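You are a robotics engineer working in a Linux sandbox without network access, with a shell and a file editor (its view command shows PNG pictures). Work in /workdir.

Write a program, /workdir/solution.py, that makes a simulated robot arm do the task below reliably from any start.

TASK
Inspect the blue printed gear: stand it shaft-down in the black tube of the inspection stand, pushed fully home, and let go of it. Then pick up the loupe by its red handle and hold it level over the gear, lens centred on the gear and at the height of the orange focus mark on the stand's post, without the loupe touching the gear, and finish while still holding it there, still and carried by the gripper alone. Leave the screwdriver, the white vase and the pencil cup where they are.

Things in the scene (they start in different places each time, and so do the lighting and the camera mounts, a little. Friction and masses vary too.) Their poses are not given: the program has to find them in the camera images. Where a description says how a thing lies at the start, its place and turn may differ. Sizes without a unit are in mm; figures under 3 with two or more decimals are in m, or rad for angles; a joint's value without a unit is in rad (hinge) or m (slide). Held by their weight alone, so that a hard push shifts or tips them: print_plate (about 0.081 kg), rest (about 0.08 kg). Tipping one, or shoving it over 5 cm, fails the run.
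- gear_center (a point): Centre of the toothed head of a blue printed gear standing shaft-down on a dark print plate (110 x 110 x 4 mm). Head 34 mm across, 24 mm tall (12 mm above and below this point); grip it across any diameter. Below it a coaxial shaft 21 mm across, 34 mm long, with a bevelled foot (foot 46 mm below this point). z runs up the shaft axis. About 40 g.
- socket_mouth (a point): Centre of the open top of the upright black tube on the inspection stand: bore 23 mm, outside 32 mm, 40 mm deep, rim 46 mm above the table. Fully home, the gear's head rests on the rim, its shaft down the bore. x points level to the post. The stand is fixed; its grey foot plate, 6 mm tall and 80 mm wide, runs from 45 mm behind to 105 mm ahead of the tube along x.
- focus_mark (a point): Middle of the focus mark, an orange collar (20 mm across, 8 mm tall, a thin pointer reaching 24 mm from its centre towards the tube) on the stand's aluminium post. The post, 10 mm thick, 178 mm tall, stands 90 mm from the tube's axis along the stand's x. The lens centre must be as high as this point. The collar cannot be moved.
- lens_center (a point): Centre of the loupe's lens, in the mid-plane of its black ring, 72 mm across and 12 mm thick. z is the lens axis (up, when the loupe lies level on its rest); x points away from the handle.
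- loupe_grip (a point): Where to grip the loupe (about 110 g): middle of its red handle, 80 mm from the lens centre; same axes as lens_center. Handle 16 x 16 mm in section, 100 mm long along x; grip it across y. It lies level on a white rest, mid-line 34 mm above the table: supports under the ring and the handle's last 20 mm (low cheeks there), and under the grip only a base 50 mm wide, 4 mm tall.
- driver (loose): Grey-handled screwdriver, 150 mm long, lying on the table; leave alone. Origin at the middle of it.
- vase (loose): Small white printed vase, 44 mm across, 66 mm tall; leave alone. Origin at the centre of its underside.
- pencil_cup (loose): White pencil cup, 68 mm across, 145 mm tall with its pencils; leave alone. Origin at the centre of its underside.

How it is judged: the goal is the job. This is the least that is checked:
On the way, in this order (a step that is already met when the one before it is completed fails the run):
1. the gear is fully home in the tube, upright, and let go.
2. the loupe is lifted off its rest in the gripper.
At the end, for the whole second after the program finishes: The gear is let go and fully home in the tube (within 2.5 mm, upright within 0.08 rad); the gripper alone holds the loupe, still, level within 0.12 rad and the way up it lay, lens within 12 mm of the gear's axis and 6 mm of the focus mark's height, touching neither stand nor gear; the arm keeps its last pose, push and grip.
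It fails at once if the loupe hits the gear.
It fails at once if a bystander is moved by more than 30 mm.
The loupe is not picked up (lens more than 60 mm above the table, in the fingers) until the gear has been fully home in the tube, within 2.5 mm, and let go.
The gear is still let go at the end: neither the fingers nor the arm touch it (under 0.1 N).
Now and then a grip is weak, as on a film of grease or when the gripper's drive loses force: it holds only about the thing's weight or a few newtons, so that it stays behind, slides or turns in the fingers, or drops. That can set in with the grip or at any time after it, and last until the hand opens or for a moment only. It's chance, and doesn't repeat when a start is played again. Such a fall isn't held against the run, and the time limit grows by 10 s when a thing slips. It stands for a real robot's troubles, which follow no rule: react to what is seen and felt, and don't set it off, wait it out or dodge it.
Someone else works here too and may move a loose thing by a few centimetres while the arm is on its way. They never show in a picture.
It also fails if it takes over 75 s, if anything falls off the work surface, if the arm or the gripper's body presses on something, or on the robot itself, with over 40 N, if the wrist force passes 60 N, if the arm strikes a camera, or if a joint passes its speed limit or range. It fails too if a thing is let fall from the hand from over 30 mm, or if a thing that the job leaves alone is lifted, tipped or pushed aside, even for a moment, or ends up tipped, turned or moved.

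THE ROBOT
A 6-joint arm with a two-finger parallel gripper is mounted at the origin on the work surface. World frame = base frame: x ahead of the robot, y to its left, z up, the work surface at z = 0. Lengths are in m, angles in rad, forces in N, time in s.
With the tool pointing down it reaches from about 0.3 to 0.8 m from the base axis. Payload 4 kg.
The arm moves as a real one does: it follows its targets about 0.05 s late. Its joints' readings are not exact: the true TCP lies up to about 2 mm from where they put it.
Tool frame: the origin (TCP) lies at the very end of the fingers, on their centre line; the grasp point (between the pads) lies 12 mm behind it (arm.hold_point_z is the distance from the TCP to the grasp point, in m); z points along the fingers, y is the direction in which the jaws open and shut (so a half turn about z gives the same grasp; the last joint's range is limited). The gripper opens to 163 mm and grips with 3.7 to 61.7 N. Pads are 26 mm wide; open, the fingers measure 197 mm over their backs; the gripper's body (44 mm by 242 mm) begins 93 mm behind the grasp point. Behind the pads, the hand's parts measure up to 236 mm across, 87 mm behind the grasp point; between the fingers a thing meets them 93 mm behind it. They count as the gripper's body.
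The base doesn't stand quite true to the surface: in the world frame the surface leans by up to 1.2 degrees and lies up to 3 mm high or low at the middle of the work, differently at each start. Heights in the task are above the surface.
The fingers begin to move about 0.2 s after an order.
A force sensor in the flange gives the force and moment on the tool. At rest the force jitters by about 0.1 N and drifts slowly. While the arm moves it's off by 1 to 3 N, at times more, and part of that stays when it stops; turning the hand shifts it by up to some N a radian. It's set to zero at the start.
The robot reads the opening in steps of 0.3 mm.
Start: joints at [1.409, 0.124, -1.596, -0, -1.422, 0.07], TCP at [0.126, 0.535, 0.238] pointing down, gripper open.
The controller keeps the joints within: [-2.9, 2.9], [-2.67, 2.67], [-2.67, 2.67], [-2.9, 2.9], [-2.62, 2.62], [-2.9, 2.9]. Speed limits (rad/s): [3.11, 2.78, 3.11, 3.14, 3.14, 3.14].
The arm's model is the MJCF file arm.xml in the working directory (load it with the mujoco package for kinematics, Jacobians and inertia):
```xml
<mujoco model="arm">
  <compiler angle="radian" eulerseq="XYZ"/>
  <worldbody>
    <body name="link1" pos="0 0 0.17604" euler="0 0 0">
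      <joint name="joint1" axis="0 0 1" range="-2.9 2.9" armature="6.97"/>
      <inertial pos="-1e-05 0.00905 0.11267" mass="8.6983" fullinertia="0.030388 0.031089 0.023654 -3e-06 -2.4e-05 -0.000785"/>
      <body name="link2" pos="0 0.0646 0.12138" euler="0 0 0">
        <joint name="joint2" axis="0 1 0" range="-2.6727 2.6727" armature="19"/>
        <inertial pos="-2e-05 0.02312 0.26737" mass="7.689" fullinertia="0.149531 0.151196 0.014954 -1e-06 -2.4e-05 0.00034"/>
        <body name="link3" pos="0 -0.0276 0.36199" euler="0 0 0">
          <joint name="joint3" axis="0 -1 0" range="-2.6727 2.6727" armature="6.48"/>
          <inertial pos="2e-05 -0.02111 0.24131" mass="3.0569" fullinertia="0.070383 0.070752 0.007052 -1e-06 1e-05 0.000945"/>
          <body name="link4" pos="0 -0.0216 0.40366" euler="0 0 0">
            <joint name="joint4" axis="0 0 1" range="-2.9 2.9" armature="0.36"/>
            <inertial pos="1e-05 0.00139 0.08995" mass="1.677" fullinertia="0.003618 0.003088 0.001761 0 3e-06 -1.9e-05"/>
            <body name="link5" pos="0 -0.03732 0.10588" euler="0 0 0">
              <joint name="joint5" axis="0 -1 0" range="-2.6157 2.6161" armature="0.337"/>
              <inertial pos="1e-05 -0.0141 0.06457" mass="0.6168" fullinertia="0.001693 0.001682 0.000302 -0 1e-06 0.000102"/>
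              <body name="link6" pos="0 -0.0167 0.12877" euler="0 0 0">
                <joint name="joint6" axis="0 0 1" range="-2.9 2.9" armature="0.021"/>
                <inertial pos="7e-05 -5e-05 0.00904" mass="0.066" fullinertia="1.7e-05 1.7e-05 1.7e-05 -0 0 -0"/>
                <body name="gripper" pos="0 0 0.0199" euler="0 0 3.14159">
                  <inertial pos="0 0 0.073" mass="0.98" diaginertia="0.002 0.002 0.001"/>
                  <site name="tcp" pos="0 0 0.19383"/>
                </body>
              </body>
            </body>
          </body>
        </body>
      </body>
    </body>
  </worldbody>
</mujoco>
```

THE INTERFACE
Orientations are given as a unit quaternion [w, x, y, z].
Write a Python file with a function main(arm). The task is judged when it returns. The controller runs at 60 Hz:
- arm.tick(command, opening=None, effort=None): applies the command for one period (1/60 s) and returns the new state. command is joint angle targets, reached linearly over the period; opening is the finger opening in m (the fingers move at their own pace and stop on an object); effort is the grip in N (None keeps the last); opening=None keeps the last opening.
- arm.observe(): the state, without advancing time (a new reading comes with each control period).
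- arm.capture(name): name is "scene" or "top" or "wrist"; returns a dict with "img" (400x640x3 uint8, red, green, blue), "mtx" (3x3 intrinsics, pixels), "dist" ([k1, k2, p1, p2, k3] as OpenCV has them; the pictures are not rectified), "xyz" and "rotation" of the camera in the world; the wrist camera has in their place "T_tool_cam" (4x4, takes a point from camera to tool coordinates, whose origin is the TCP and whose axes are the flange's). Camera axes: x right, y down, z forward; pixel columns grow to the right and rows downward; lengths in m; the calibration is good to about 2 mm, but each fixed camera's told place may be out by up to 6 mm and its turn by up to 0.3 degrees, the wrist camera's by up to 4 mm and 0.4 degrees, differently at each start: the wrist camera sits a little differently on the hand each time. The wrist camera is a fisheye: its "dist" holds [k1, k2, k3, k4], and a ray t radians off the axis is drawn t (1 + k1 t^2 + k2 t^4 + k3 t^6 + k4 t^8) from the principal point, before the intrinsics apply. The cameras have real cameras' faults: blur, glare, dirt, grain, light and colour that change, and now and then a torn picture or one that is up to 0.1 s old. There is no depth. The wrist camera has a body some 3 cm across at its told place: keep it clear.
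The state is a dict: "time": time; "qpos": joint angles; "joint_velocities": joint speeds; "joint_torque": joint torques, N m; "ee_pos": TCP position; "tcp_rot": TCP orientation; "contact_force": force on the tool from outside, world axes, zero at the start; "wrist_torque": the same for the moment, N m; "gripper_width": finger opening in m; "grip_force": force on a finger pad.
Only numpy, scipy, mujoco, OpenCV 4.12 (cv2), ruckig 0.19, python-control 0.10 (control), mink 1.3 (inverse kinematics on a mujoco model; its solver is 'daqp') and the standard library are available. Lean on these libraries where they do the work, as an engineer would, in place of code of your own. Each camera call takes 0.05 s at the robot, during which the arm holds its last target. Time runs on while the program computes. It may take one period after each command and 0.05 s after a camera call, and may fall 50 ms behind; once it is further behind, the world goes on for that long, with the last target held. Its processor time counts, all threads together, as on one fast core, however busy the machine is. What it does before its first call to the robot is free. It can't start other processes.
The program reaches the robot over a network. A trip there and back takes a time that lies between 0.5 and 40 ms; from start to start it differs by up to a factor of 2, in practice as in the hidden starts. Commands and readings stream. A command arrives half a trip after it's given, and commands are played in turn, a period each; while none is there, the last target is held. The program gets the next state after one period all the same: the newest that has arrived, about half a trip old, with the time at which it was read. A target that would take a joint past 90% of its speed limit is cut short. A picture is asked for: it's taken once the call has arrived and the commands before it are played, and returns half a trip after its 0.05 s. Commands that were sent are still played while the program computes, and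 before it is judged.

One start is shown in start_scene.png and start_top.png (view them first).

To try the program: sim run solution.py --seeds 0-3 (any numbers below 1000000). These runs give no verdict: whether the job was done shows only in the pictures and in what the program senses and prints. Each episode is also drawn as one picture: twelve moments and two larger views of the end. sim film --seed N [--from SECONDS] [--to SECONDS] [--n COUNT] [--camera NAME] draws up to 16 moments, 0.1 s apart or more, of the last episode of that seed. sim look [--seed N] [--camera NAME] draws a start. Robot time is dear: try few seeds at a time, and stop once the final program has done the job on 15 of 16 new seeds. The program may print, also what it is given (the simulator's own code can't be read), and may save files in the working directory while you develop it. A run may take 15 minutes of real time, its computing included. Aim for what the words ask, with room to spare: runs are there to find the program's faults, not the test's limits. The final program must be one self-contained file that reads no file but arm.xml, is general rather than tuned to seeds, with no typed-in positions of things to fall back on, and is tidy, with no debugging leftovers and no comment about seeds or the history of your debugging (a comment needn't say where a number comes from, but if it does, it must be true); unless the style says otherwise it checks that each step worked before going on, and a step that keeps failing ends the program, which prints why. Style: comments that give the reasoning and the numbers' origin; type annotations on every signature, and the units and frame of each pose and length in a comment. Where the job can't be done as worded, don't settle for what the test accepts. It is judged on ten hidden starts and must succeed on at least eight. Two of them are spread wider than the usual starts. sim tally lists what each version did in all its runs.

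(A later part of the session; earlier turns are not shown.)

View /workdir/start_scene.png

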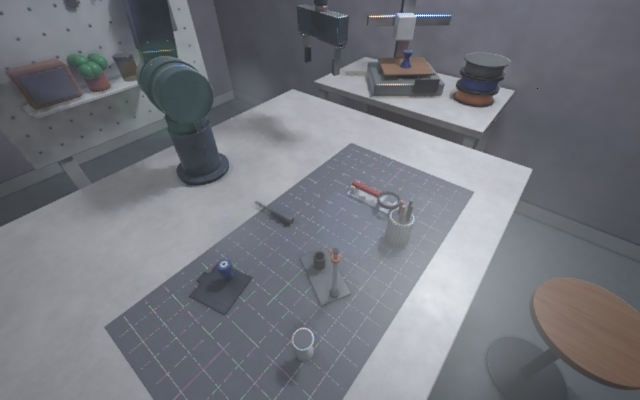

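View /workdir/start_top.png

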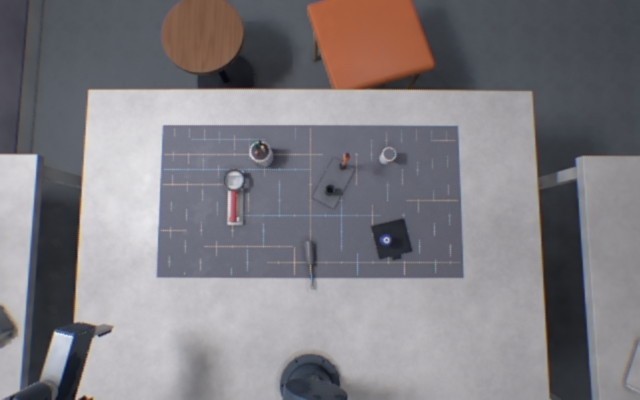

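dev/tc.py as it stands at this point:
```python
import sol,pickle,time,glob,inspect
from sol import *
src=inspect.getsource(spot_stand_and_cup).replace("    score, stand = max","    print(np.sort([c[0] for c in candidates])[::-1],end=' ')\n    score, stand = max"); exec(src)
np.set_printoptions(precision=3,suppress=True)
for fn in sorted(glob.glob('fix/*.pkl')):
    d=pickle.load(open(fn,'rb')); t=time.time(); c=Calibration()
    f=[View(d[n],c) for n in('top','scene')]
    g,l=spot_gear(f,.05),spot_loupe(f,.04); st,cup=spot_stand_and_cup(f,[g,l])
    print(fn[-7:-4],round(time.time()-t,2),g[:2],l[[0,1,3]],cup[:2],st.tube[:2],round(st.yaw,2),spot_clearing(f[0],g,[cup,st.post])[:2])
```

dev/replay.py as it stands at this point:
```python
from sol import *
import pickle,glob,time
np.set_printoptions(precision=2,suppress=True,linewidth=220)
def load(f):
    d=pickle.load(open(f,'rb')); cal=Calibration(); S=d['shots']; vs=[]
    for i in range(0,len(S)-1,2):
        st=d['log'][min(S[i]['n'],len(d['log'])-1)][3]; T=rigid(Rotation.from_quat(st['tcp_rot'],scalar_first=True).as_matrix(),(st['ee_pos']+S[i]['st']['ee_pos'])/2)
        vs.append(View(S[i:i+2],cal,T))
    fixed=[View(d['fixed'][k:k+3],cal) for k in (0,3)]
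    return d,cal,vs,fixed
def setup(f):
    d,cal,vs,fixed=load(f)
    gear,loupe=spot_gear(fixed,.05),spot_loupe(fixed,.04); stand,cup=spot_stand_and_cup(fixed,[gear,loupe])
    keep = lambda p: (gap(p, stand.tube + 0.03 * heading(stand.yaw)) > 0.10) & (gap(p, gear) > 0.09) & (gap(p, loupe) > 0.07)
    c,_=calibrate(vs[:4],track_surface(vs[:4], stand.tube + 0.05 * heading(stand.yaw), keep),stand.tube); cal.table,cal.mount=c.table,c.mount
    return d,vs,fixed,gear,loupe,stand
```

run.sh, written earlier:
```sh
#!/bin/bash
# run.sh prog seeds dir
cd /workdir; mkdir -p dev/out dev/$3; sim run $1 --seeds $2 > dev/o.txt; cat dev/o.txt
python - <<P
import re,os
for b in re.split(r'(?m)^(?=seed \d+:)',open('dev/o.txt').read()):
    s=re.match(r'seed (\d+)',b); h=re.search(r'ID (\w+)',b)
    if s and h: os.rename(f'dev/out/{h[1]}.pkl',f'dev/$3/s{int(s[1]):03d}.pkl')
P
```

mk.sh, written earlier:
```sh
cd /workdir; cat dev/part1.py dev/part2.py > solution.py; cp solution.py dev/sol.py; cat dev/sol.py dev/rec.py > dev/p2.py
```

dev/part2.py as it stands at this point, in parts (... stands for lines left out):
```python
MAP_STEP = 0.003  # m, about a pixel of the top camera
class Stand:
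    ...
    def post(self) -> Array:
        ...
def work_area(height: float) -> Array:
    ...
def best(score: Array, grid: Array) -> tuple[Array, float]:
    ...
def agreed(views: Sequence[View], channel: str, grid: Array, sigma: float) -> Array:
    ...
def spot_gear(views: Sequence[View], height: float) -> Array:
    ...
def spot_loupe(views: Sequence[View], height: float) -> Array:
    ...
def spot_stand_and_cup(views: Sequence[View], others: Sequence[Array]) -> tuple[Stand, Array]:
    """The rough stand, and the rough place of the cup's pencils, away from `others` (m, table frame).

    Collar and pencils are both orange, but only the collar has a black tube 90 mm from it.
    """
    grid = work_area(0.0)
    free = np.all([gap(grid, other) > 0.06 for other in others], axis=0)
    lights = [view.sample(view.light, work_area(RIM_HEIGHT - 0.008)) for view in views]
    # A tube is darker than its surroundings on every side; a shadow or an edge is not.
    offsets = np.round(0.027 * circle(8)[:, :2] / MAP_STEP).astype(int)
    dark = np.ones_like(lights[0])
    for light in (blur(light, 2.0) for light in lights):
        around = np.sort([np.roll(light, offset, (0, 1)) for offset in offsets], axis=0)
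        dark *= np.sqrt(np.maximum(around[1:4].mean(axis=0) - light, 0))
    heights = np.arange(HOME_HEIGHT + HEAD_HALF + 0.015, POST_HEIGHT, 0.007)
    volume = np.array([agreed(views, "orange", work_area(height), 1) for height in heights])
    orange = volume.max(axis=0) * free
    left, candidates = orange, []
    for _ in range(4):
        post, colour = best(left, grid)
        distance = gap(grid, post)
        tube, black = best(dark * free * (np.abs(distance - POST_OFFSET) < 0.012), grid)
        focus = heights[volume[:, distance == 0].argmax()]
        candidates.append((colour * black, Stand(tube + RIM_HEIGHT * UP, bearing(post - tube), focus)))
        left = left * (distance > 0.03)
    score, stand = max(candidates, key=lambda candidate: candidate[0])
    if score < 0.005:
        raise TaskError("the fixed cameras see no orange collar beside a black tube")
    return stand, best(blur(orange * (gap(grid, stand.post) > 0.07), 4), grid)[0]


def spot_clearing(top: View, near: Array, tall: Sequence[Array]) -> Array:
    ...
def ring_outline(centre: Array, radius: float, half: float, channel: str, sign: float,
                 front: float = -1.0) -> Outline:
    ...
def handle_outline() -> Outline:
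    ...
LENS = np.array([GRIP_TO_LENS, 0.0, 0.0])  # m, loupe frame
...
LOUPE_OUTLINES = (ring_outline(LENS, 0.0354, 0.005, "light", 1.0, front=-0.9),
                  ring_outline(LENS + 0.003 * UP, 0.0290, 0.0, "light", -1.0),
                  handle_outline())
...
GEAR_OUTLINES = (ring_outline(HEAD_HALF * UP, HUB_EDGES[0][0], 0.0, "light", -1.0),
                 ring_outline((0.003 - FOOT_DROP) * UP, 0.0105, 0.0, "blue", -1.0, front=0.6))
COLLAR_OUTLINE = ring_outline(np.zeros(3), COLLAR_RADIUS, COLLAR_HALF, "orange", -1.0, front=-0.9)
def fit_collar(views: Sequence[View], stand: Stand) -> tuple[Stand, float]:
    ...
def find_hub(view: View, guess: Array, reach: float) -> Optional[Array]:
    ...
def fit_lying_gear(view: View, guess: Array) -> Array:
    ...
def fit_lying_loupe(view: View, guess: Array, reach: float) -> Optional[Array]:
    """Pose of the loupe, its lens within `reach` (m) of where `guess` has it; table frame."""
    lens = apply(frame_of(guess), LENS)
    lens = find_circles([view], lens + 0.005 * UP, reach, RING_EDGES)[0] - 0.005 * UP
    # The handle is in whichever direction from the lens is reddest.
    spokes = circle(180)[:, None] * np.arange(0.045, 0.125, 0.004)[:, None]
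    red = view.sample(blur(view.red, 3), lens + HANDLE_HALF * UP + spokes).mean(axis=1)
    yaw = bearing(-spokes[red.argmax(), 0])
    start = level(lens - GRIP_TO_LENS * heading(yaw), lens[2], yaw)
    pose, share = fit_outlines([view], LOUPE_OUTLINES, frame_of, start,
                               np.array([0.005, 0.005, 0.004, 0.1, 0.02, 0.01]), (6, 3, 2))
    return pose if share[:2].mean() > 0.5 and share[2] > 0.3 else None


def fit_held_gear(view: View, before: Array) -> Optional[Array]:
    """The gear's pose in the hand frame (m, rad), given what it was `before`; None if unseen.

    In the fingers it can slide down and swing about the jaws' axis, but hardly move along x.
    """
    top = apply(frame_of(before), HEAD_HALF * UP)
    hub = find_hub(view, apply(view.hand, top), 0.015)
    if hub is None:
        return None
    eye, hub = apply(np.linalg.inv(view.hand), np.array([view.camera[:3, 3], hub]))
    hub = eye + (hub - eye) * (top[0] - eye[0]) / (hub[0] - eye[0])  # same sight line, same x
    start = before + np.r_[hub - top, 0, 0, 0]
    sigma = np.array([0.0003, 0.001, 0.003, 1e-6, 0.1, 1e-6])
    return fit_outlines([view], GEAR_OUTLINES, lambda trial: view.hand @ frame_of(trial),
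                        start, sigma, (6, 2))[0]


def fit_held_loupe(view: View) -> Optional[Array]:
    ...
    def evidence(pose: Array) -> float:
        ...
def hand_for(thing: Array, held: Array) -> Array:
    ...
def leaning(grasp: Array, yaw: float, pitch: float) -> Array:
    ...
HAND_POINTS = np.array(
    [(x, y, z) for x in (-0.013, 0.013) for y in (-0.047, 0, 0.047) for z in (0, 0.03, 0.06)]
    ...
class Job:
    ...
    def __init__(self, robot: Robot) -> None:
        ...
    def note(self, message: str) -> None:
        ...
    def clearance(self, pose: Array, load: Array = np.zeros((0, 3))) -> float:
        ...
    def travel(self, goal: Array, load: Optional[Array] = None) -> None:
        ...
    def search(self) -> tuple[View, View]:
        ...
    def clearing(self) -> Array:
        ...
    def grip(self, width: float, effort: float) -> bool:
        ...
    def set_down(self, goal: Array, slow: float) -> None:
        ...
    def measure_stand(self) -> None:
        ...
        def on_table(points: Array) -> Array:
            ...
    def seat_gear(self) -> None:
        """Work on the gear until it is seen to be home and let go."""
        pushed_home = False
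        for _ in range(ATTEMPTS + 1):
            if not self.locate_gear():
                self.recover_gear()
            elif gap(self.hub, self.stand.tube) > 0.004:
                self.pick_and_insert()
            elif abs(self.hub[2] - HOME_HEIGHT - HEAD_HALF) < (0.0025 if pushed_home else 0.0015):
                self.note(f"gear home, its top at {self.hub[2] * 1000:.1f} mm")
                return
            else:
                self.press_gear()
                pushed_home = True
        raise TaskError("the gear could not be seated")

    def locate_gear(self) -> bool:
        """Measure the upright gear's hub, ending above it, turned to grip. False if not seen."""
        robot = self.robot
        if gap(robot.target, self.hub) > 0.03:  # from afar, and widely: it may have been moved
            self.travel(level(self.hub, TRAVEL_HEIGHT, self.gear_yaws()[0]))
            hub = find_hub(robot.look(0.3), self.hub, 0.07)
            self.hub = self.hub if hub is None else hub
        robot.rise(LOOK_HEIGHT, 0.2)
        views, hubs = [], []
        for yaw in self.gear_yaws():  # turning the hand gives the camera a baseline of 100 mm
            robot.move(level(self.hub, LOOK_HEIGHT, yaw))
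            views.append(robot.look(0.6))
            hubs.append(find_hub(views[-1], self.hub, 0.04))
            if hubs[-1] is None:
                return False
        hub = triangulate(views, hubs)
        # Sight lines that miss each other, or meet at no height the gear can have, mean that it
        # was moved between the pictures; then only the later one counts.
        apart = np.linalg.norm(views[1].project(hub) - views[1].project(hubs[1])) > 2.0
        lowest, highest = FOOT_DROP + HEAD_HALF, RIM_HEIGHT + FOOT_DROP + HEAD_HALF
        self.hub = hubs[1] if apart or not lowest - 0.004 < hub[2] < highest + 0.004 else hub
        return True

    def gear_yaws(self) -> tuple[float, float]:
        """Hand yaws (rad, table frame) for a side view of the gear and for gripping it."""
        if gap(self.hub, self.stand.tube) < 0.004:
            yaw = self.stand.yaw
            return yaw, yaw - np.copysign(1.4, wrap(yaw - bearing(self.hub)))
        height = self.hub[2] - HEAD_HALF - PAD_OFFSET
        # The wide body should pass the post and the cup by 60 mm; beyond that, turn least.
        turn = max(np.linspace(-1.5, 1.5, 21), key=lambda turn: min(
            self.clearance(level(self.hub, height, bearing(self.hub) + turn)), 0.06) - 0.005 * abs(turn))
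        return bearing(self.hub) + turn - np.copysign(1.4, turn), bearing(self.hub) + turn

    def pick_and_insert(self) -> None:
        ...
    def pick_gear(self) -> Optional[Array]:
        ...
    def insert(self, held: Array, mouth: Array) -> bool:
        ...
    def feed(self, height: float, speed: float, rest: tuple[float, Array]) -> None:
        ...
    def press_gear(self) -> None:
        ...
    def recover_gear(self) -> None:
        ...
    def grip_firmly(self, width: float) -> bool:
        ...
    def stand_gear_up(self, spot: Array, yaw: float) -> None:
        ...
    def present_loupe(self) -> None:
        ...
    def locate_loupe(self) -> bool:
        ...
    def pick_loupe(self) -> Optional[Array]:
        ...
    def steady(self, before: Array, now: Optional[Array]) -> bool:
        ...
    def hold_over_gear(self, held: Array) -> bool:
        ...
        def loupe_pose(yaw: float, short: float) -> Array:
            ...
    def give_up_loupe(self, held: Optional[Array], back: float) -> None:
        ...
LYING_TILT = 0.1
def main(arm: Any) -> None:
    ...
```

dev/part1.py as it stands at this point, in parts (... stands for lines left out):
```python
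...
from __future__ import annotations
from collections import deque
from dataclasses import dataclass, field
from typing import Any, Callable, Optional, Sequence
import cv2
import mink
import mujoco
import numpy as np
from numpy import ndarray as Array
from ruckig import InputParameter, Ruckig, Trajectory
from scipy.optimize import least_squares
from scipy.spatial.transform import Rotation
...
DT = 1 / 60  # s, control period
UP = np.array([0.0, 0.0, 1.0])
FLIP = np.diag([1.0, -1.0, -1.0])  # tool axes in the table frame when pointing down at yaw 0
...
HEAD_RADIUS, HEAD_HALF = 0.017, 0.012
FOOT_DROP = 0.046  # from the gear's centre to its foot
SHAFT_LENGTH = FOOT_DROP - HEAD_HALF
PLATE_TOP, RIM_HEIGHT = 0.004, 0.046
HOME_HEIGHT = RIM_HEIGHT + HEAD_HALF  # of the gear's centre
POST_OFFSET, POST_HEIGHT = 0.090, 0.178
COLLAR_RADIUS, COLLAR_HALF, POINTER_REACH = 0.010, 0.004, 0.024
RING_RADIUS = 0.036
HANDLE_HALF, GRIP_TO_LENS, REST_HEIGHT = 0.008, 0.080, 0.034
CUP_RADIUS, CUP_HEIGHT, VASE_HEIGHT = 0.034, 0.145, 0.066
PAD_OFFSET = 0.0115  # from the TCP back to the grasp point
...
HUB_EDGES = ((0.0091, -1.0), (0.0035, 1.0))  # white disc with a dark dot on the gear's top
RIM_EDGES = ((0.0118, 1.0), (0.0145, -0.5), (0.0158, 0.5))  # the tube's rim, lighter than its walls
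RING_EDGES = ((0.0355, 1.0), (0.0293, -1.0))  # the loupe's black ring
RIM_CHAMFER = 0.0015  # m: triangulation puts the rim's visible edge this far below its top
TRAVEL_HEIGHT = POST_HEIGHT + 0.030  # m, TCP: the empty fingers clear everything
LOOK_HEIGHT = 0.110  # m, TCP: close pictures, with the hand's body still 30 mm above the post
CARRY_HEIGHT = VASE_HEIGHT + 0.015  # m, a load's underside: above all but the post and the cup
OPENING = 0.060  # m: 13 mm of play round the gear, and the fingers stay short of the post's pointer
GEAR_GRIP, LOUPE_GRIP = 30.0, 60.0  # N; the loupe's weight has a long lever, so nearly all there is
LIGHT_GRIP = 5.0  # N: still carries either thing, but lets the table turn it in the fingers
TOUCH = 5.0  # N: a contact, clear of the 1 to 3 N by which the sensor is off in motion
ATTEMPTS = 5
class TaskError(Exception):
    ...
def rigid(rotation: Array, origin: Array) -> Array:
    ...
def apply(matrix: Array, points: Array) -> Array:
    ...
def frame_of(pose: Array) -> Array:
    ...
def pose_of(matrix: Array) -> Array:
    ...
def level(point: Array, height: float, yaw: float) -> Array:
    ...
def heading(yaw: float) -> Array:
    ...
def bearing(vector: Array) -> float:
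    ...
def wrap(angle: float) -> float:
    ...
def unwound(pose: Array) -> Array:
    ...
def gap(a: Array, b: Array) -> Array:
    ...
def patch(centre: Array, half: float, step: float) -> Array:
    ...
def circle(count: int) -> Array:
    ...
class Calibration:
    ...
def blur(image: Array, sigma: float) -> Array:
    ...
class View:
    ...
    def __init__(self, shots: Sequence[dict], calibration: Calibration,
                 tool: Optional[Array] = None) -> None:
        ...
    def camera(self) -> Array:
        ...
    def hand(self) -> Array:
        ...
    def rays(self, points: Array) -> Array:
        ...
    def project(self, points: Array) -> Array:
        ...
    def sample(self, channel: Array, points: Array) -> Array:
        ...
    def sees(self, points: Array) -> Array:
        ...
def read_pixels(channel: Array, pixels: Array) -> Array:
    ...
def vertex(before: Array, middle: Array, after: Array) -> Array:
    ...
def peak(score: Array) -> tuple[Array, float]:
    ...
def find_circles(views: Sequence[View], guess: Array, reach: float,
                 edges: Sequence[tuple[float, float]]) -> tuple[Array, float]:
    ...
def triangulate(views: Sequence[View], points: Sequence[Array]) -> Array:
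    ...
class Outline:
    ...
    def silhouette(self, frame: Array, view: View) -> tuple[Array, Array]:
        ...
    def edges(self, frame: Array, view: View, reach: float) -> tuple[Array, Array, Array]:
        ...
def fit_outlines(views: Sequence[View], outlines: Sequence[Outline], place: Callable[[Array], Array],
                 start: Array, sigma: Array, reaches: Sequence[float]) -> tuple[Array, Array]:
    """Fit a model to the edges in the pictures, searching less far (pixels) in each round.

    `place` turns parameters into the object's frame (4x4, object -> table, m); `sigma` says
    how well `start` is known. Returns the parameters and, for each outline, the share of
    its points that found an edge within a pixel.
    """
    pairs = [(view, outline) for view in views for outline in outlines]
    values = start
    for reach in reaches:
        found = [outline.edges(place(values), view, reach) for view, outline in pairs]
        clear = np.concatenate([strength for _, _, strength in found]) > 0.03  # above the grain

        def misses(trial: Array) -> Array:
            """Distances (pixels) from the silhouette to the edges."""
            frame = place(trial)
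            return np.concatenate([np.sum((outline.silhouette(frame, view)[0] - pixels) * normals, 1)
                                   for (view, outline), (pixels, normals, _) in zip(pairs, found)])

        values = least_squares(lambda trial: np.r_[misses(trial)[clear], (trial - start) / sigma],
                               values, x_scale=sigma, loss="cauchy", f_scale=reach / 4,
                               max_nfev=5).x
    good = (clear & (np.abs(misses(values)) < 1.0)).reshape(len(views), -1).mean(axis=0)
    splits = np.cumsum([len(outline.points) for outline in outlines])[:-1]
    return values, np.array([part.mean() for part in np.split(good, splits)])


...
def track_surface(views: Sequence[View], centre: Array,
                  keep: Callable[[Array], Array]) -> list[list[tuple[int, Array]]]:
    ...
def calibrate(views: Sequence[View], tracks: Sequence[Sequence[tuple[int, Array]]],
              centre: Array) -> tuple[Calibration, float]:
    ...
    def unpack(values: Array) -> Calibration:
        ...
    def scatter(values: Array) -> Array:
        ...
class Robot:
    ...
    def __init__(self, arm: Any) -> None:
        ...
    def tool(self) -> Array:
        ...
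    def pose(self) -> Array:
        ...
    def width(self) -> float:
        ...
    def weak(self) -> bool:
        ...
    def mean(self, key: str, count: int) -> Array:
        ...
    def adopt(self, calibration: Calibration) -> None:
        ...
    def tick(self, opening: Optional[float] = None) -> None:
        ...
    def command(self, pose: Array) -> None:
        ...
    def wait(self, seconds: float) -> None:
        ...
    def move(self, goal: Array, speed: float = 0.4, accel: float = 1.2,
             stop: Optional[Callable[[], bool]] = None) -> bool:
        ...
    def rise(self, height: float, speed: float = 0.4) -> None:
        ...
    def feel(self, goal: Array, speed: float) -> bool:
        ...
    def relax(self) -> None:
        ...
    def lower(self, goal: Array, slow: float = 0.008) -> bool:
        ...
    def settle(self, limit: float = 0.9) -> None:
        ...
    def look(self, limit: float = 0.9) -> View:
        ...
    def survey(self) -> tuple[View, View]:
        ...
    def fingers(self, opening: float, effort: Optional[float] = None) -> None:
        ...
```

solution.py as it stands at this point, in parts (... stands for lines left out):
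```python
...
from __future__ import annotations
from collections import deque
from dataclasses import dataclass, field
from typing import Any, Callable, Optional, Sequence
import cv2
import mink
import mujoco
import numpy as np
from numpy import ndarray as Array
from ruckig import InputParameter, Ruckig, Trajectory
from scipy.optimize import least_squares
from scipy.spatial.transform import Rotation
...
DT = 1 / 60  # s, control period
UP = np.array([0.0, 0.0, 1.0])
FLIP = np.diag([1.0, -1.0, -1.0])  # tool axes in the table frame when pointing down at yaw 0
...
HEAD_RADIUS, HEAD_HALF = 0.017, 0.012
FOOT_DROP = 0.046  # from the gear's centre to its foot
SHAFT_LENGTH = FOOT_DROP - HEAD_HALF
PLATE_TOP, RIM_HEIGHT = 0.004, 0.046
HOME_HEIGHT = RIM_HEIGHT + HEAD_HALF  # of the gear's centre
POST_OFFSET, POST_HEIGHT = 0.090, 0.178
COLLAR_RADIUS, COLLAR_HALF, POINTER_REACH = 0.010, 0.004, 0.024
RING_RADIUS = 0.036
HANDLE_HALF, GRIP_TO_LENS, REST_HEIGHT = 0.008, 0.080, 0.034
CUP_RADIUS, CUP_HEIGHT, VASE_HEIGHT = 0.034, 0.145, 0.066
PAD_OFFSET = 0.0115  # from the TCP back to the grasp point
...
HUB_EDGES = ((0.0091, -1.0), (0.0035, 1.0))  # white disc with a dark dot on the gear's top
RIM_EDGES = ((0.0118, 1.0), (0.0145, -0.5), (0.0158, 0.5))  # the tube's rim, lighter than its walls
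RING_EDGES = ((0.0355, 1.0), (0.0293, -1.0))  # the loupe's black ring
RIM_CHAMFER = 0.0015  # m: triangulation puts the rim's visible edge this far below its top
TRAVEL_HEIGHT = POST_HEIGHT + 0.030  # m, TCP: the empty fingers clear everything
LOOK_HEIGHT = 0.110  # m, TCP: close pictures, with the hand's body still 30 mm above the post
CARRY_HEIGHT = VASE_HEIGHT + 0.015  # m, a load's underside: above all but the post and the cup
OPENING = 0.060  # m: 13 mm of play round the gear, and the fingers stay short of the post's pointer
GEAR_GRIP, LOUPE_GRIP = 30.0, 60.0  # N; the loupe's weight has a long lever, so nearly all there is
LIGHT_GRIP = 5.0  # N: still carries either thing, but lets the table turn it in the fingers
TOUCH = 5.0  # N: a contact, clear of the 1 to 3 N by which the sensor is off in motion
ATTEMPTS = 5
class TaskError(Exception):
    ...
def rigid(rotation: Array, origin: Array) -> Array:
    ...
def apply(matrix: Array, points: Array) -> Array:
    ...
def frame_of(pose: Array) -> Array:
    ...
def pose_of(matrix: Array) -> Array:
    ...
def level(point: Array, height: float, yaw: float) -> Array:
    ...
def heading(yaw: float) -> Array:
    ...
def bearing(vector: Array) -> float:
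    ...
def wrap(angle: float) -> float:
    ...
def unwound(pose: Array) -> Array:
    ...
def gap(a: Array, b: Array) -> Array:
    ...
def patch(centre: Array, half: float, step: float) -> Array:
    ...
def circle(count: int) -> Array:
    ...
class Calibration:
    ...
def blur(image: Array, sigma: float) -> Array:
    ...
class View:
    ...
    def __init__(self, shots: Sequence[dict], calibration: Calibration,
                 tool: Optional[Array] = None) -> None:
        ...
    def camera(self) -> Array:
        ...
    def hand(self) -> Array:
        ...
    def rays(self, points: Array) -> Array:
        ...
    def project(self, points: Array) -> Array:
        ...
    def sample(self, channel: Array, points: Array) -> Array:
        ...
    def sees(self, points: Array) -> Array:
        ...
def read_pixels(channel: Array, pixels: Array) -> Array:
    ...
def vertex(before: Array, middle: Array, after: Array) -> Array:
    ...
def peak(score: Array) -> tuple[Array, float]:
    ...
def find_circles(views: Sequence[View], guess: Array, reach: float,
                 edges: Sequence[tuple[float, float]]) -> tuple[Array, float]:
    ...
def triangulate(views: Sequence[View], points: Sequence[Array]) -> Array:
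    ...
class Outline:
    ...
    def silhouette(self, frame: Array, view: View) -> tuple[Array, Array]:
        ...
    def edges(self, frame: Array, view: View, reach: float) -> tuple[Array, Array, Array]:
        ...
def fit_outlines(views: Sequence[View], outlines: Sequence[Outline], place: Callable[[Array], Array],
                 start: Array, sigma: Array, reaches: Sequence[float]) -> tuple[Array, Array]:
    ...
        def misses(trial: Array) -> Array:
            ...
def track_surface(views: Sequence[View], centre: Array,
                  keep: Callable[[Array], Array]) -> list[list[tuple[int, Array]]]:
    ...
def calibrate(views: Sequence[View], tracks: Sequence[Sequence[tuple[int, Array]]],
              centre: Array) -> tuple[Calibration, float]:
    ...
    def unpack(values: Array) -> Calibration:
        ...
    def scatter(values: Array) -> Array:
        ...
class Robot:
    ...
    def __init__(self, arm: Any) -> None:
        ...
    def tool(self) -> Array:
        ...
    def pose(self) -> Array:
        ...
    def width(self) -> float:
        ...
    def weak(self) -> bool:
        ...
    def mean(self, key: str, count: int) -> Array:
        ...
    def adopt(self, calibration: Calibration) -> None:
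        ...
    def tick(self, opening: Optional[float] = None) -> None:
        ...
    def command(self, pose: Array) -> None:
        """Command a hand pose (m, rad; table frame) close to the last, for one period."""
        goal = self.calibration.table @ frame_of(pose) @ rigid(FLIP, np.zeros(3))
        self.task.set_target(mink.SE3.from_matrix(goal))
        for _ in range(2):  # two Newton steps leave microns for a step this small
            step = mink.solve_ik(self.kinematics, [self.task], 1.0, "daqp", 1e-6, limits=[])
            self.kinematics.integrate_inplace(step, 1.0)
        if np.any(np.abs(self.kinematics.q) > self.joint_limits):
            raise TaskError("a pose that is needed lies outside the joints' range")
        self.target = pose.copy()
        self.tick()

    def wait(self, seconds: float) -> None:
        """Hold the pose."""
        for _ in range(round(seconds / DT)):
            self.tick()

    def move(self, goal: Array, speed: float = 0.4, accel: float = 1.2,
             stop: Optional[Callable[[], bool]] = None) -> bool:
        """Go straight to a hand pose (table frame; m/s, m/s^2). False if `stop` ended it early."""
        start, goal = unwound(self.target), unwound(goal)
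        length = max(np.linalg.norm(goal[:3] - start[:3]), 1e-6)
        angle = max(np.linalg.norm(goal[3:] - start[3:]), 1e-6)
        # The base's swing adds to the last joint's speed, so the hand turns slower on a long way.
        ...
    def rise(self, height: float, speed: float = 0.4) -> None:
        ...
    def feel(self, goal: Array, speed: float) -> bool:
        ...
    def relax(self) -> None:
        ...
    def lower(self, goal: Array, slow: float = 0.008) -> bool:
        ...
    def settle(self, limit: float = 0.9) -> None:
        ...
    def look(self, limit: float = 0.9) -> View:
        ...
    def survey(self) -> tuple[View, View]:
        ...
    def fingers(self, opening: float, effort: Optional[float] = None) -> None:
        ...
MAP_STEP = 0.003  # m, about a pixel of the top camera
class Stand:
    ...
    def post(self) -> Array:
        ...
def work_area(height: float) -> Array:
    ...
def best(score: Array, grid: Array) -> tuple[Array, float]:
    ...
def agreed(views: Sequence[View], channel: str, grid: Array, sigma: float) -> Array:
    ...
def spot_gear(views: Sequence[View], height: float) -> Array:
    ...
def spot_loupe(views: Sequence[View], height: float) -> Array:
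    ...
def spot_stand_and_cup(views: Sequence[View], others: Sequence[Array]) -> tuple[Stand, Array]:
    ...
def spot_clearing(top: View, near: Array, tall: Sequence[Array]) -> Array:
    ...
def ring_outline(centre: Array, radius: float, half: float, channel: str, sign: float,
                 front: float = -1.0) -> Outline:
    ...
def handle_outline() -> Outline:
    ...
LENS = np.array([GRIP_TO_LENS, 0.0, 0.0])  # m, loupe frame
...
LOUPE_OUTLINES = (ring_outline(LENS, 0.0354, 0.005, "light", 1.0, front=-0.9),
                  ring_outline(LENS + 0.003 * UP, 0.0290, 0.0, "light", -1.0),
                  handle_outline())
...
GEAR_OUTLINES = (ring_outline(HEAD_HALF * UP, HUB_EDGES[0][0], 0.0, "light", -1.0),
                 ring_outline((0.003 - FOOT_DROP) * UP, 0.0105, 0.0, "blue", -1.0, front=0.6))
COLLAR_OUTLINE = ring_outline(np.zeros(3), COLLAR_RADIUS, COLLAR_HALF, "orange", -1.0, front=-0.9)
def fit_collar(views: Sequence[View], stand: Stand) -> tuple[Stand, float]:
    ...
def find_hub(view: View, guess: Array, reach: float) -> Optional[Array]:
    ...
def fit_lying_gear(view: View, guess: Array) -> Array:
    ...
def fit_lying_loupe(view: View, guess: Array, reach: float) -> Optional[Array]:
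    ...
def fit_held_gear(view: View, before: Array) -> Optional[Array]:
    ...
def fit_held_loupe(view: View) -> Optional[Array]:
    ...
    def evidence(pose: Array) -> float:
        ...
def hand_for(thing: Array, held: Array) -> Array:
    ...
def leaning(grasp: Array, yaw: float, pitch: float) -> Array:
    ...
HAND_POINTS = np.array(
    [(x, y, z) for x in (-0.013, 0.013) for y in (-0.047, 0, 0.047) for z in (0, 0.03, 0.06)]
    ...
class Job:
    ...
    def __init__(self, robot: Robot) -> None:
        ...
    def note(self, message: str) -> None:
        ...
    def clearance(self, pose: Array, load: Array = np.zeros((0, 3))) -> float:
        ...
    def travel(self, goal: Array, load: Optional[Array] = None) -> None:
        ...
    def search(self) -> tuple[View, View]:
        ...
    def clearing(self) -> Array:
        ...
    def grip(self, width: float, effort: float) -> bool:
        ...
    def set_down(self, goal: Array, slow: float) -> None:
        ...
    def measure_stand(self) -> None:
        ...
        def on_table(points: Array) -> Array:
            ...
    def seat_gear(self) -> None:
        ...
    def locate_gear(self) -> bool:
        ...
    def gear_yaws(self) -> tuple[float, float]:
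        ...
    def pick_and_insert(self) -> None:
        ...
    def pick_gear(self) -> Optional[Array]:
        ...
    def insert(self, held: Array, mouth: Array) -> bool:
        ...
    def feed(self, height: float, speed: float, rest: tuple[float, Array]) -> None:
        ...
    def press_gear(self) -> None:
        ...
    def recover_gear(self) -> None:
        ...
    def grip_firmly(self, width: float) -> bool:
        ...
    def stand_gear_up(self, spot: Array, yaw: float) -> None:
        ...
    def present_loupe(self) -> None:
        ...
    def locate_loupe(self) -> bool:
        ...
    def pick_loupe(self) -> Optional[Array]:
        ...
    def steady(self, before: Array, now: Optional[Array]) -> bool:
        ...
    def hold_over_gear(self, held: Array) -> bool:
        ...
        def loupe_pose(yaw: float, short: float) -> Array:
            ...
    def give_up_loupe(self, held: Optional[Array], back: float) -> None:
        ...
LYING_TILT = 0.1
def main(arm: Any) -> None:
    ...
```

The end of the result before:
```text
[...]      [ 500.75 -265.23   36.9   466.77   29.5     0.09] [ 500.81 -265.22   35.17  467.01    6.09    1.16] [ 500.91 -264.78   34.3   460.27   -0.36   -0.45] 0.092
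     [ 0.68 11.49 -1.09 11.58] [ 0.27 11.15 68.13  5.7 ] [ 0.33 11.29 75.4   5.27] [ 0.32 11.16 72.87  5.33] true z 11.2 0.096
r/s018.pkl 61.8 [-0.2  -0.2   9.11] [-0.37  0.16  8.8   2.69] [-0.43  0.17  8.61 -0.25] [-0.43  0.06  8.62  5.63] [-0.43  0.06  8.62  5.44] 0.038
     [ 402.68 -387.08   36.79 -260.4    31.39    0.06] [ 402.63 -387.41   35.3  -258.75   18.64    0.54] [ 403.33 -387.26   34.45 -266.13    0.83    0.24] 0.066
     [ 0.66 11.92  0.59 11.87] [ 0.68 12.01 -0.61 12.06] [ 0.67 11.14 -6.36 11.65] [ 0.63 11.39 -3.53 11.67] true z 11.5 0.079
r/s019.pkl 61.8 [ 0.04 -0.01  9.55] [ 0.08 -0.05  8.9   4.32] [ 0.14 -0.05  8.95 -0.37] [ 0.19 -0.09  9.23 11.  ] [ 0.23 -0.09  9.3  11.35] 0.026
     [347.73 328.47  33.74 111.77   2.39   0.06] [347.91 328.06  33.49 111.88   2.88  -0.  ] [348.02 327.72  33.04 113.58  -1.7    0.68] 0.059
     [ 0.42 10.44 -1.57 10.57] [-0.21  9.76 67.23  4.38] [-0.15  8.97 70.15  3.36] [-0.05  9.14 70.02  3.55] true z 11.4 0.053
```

```bash
cd /workdir; python - <<'E'
s=open('dev/part2.py').read()
def rep(a,b):
    global s
    assert s.count(a)==1,a
    s=s.replace(a,b)
rep('''    return stand, best(blur(orange * (gap(grid, stand.post) > 0.07), 4), grid)[0]''','''    pencils = (blur(orange, 3) - blur(orange, 10)) * (gap(grid, stand.post) > 0.07)  # small spots only
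    return stand, best(pencils, grid)[0]''')
rep('''    return fit_outlines([view], GEAR_OUTLINES, lambda trial: view.hand @ frame_of(trial),
                        start, sigma, (6, 2))[0]''','''    swung = fit_outlines([view], GEAR_OUTLINES, lambda trial: view.hand @ frame_of(trial),
                         start, sigma, (6, 2))[0]
    # The foot's dim edge gives the swing to about 0.02 rad, so only a larger one is believed.
    return swung if abs(swung[4] - before[4]) > 0.035 else start''')
rep('''        pushed_home = False
''','')
rep('''abs(self.hub[2] - HOME_HEIGHT - HEAD_HALF) < (0.0025 if pushed_home else 0.0015):''','''self.hub[2] < HOME_HEIGHT + HEAD_HALF + 0.0015:  # the height is good to 0.6 mm''')
rep('''                pushed_home = True
''','')
a=s.index("        views, hubs = [], []"); b=s.index("    def gear_yaws")
s=s[:a]+'''        for _ in range(2):
            views, hubs = [], []
            for yaw in self.gear_yaws():  # turning the hand gives the camera a baseline of 100 mm
                robot.move(level(self.hub, LOOK_HEIGHT, yaw))
                views.append(robot.look(0.6))
                hubs.append(find_hub(views[-1], self.hub, 0.04))
                if hubs[-1] is None:
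                    return False
            hub = triangulate(views, hubs)
            # The sight lines must meet, and at a height that a gear standing on the table, on a
            # plate or in the tube can have. If not, it was moved between the pictures.
            miss = np.linalg.norm(views[1].project(hub) - views[1].project(hubs[1]))  # pixels
            spare = RIM_HEIGHT if gap(hub, self.stand.tube) < 0.01 else 0.006  # m
            if miss < 2.0 and -0.004 < hub[2] - FOOT_DROP - HEAD_HALF < spare + 0.004:
                self.hub = hub
                return True
            self.hub = hubs[1]
        return False

'''+s[b:]
open('dev/part2.py','w').write(s)
E
sh dev/mk.sh; (cd dev; python tc.py | cut -d']' -f4 | tr '\n' ' '); dev/run.sh dev/p2.py 20-27 a | grep -v -E "drawn|printed|ID"
```

```text
 [0.693 0.213  [0.759 0.249  [0.732 0.18   [0.753 0.24   [0.756 0.198  [0.747 0.165  [0.789 0.219  [0.744 0.195  [0.726 0.231  [0.765 0.219  [0.765 0.231  [0.678 0.201  [0.801 0.225  [0.735 0.198  [0.795 0.213  [0.738 0.222  [0.735 0.231  [0.765 0.183  [0.741 0.204  [0.738 0.18   [0.714 0.237  [0.774 0.159  [0.747 0.201  [0.756 0.207 seed 20: ran (39.9 s, 0.51 s of it while the program computed)
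  peaks (forces smoothed over 0.04 s; joint_speed as a share of its limit): {'wrist_N': 10.38, 'joint_speed': 0.69}
      7.7 s  stand measured, focus mark at 119.1 mm
     26.3 s  gear home, its top at 70.1 mm
     38.5 s  loupe in place, 1.3 mm and 0.002 rad off
seed 21: ran (41.43 s, 0.7 s of it while the program computed)
  peaks (forces smoothed over 0.04 s; joint_speed as a share of its limit): {'wrist_N': 7.95, 'joint_speed': 0.69}
      8.2 s  stand measured, focus mark at 131.3 mm
     28.8 s  gear home, its top at 69.7 mm
     40.0 s  loupe in place, 1.4 mm and 0.001 rad off
seed 22: ran (42.28 s, 0.63 s of it while the program computed)
  peaks (forces smoothed over 0.04 s; joint_speed as a share of its limit): {'wrist_N': 7.91, 'joint_speed': 0.69}
      8.2 s  stand measured, focus mark at 148.4 mm
     29.1 s  gear home, its top at 69.7 mm
     40.9 s  loupe in place, 1.3 mm and 0.003 rad off
seed 23: ran (41.28 s, 0.58 s of it while the program computed)
  peaks (forces smoothed over 0.04 s; joint_speed as a share of its limit): {'wrist_N': 8.77, 'joint_speed': 0.69}
      8.5 s  stand measured, focus mark at 122.7 mm
     28.5 s  gear home, its top at 69.9 mm
     39.8 s  loupe in place, 1.0 mm and 0.001 rad off
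seed 24: ran (45.32 s, 0.74 s of it while the program computed)
  peaks (forces smoothed over 0.04 s; joint_speed as a share of its limit): {'wrist_N': 12.2, 'joint_speed': 0.69}
      8.1 s  stand measured, focus mark at 149.1 mm
     28.0 s  gear home, its top at 69.3 mm
     35.1 s  weak grip on the loupe, taking it again
     43.8 s  loupe in place, 1.1 mm and 0.003 rad off
seed 25: ran (42.92 s, 0.62 s of it while the program computed)
  peaks (forces smoothed over 0.04 s; joint_speed as a share of its limit): {'wrist_N': 12.15, 'joint_speed': 0.69}
      8.0 s  stand measured, focus mark at 154.7 mm
     28.8 s  gear home, its top at 70.3 mm
     41.5 s  loupe in place, 0.3 mm and 0.001 rad off
seed 26: ran (53.9 s, 0.81 s of it while the program computed)
  peaks (forces smoothed over 0.04 s; joint_speed as a share of its limit): {'wrist_N': 7.31, 'joint_speed': 0.69}
      8.5 s  stand measured, focus mark at 139.8 mm
     27.8 s  gear home, its top at 69.8 mm
     33.7 s  the loupe is not between the fingers
     38.3 s  the loupe is not between the fingers
     43.0 s  the loupe is not between the fingers
     47.6 s  the loupe is not between the fingers
     52.4 s  the loupe is not between the fingers
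    Stopped: the loupe could not be held over the gear.
seed 27: ran (41.85 s, 0.55 s of it while the program computed)
  peaks (forces smoothed over 0.04 s; joint_speed as a share of its limit): {'wrist_N': 7.87, 'joint_speed': 0.69}
      8.6 s  stand measured, focus mark at 114.5 mm
     28.4 s  gear home, its top at 69.9 mm
     40.4 s  loupe in place, 0.5 mm and 0.000 rad off
8 run
```

```bash
cd /workdir/dev; cat > t5.py <<'E'
from replay import *
import sol
d,vs,fixed,gear,loupe,stand=setup('a/s026.pkl')
T=[c['t'] for c in d['shots'][::2]]; ks=[k for k,t in enumerate(T) if 28<t<34]
o=sol.fit_outlines
def fo(*a):
    r=o(*a); print('  start',a[3]*1000,'fit',r[0]*1000,r[1]); return r
sol.fit_outlines=fo
l=loupe.copy(); l[2]=.034
for k in ks:
    r=sol.fit_lying_loupe(vs[k],l,.04); l=l if r is None else r
cv2.imwrite('m.png',np.hstack([cv2.resize(vs[k].shot['img'][40:330,200:420,::-1],None,fx=2.8,fy=2.8) for k in ks]))
E
python t5.py
```

View /workdir/dev/m.png

```text
  start [ 387.67 -302.85   34.   -139.63    0.      0.  ] fit [ 387.57 -301.75   35.31 -152.92    9.66    0.53] [0.8 1.  1. ]
  start [ 387.49 -302.6    34.54 -139.63    0.      0.  ] fit [ 387.64 -301.42   34.62 -155.95    5.47    0.51] [1. 1. 1.]
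  start [ 387.13 -305.48   34.18 -104.72    0.      0.  ] fit [ 387.79 -299.19   33.94 -183.7     0.03   -0.31] [0.95 1.   0.1 ]
```

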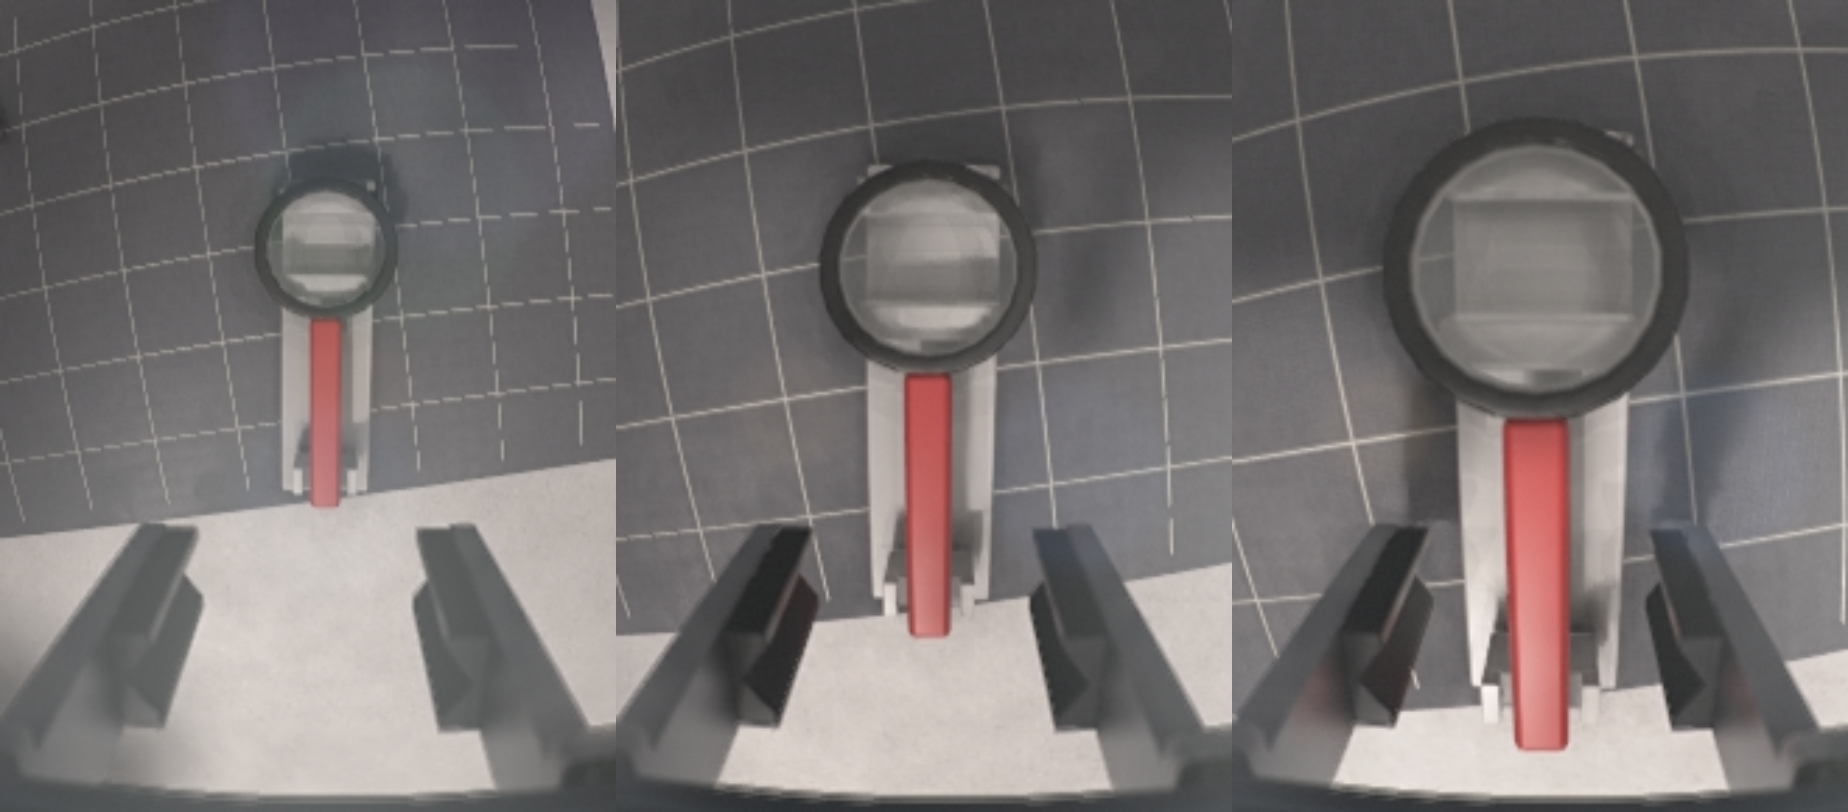

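```bash
cd /workdir; cat > dev/ed.py <<'E'
class F:
    def __init__(s,p): s.p=p; s.s=open(p).read()
    def rep(s,a,b):
        assert s.s.count(a)==1,(s.s.count(a),a)
        s.s=s.s.replace(a,b); open(s.p,'w').write(s.s)
    def span(s,a,b,new):
        i=s.s.index(a); j=s.s.index(b,i); s.s=s.s[:i]+new+s.s[j:]; open(s.p,'w').write(s.s)
p1=F('/workdir/dev/part1.py'); p2=F('/workdir/dev/part2.py')
E
cd dev; python - <<'E'
from ed import *
p1.span("        values = least_squares(lambda trial: np.r_[misses","    good = (clear",'''        # One linearisation a round, in units of sigma, solved by reweighted least squares so
        # that edges of other things (shadows, the mat's lines) lose their say.
        miss = misses(values)[clear]
        slope = np.column_stack([(misses(values + 0.01 * step)[clear] - miss) / 0.01
                                 for step in np.diag(sigma)])
        change, weight = np.zeros(len(sigma)), np.ones(len(miss))
        for _ in range(10):
            change = -np.linalg.solve(slope.T * weight @ slope + np.eye(len(sigma)),
                                      slope.T @ (weight * miss) + (values - start) / sigma)
            weight = 1 / (1 + ((miss + slope @ change) / (reach / 4)) ** 2)
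        values = values + change * sigma
''')
p2.rep('''    yaw = bearing(-spokes[red.argmax(), 0])
''','''    yaw = bearing(-np.maximum(red - 0.6 * red.max(), 0) @ spokes[:, 0])
''')
E
sh mk.sh; python t5.py; cat > t6.py <<'E'
from replay import *
import sol
rng=np.random.default_rng(0)
o=sol.fit_outlines; sh=[]
def fo(*a):
    r=o(*a); sh.append(r[1]); return r
sol.fit_outlines=fo
for f in sorted(glob.glob('r/*.pkl')):
    d,vs,fixed,gear,loupe,stand=setup(f); sh.clear()
    l=loupe.copy(); l[2]=.034; R=[]
    for k,r in ((13,.07),(14,.04),(15,.03)):
        for _ in range(4):
            g=l+rng.uniform(-1,1,6)*[r*.5,r*.5,.002,.1,0,0]; R.append(sol.fit_lying_loupe(vs[k],g,r))
        l=R[-1]
    H=[sol.fit_held_loupe(vs[k]) for k in (15,16,17,18,19)]
    m=np.min(sh,0)
    c,s=find_circles(vs[1:4],stand.tube-.0015*UP,.025,RIM_EDGES); stand.tube=np.r_[c[:2],.046]; st,q=sol.fit_collar(vs[1:4:2],stand)
    g=np.r_[gear[:2],.062]; hub=triangulate(vs[5:7],[find_hub(v,g,.04) for v in vs[5:7]])
    held=np.r_[apply(np.linalg.inv(vs[7].hand),hub-.012*UP),0,0,0]; out=[]
    for k in (7,8,9,10):
        held=sol.fit_held_gear(vs[k],held); out+=list(held[[2,4]]*1000)
    print(f[-7:-4],np.ptp(R,axis=0)[:4]*1000,m,np.array([apply(frame_of(h),LENS)[2]*1000 for h in H]),round(st.focus*1000,1),round(q,2),np.array(out))
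E
python t6.py
```

```text
  start [ 387.82 -301.84   34.   -152.38    0.      0.  ] fit [ 387.55 -301.74   35.2  -153.      6.96    0.55] [0.78 1.   1.  ]
  start [ 387.6  -301.84   34.64 -149.26    0.      0.  ] fit [ 387.63 -301.42   34.64 -155.98    5.68    0.58] [1. 1. 1.]
  start [ 387.47 -302.71   34.18 -139.63    0.      0.  ] fit [ 387.64 -301.67   33.85 -153.56   -1.07    0.34] [0.95 1.   1.  ]
000 [0.06 0.2  2.29 6.51] [0.76 0.96 0.8 ] [11.37  8.04  7.42  7.42  7.45] 138.5 0.78 [8.51 0.   5.61 0.   5.87 0.   5.86 0.  ]
002 [0.26 0.26 1.84 4.06] [0.66 0.79 0.86] [ 9.81 10.05  9.23  9.43  9.42] 121.9 0.84 [8.45 0.   6.81 0.   6.79 0.   6.76 0.  ]
004 [0.31 0.11 2.93 2.91] [0.98 1.   0.86] [11.85 11.86 11.15 11.1  11.08] 146.5 0.84 [8.82 0.   8.8  0.   8.82 0.   8.83 0.  ]
006 [0.29 0.26 2.01 1.91] [0.93 0.92 0.82] [12.43  5.75  5.48  5.58  5.56] 142.4 0.65 [9.03 0.   8.98 0.   9.05 0.   9.01 0.  ]
008 [0.29 0.28 1.51 3.89] [0.83 1.   0.73] [12.74 12.95 12.09 11.91 11.92] 132.1 0.68 [9.15 0.   9.14 0.   9.15 0.   9.15 0.  ]
009 [0.05 0.1  1.55 4.32] [0.83 0.9  0.82] [12.22 12.52 11.79 11.89 11.99] 149.3 0.76 [8.9  0.   8.86 0.   8.76 0.   8.75 0.  ]
010 [0.29 0.29 1.76 2.09] [0.83 1.   0.59] [12.03 12.28 11.46 11.61 11.55] 141.5 0.74 [8.63 0.   8.69 0.   8.79 0.   8.78 0.  ]
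011 [0.58 0.25 2.11 2.12] [0.85 0.75 0.76] [12.72 12.8  11.89 12.2  12.13] 117.9 0.84 [9.33 0.   9.33 0.   9.23 0.   9.25 0.  ]
012 [0.59 0.21 2.2  8.86] [0.71 0.92 0.69] [12.6  12.82 11.83 11.9  11.88] 141.2 0.83 [8.42 0.   8.39 0.   8.19 0.   8.19 0.  ]
013 [0.3  0.21 2.12 1.36] [0.78 0.96 0.76] [10.99 11.26 10.43 10.54 10.61] 138.9 0.83 [9.43 0.   6.58 0.   6.56 0.   6.56 0.  ]
014 [0.68 0.51 2.87 7.34] [0.83 0.85 0.88] [11.49 11.63 10.97 11.07 11.08] 144.6 0.68 [9.08 0.   9.06 0.   9.04 0.   9.03 0.  ]
015 [ 0.51  1.23  1.95 10.02] [0.88 0.85 0.84] [10.69 10.83  9.94 10.3  10.21] 142.8 0.65 [9.3  0.   9.3  0.   9.28 0.   9.28 0.  ]
016 [0.38 0.58 2.17 4.53] [0.78 0.96 0.84] [11.96 12.07 10.94 11.08 11.08] 149.7 0.84 [8.7  0.   8.69 0.   8.66 0.   8.66 0.  ]
017 [0.32 0.35 1.92 4.73] [0.78 0.98 0.88] [11.58  5.71  5.2   5.28  5.26] 131.8 0.85 [8.63 0.   8.6  0.   8.69 0.   8.68 0.  ]
018 [0.71 0.34 1.55 7.52] [0.85 0.96 0.82] [11.9  12.07 11.64 11.71 11.7 ] 140.6 0.74 [8.93 0.   8.95 0.   8.91 0.   8.9  0.  ]
019 [0.31 0.68 0.71 0.93] [0.71 0.94 0.88] [10.57  4.38  3.37  3.57  3.55] 145.3 0.77 [8.77 0.   8.77 0.   8.72 0.   8.71 0.  ]
```

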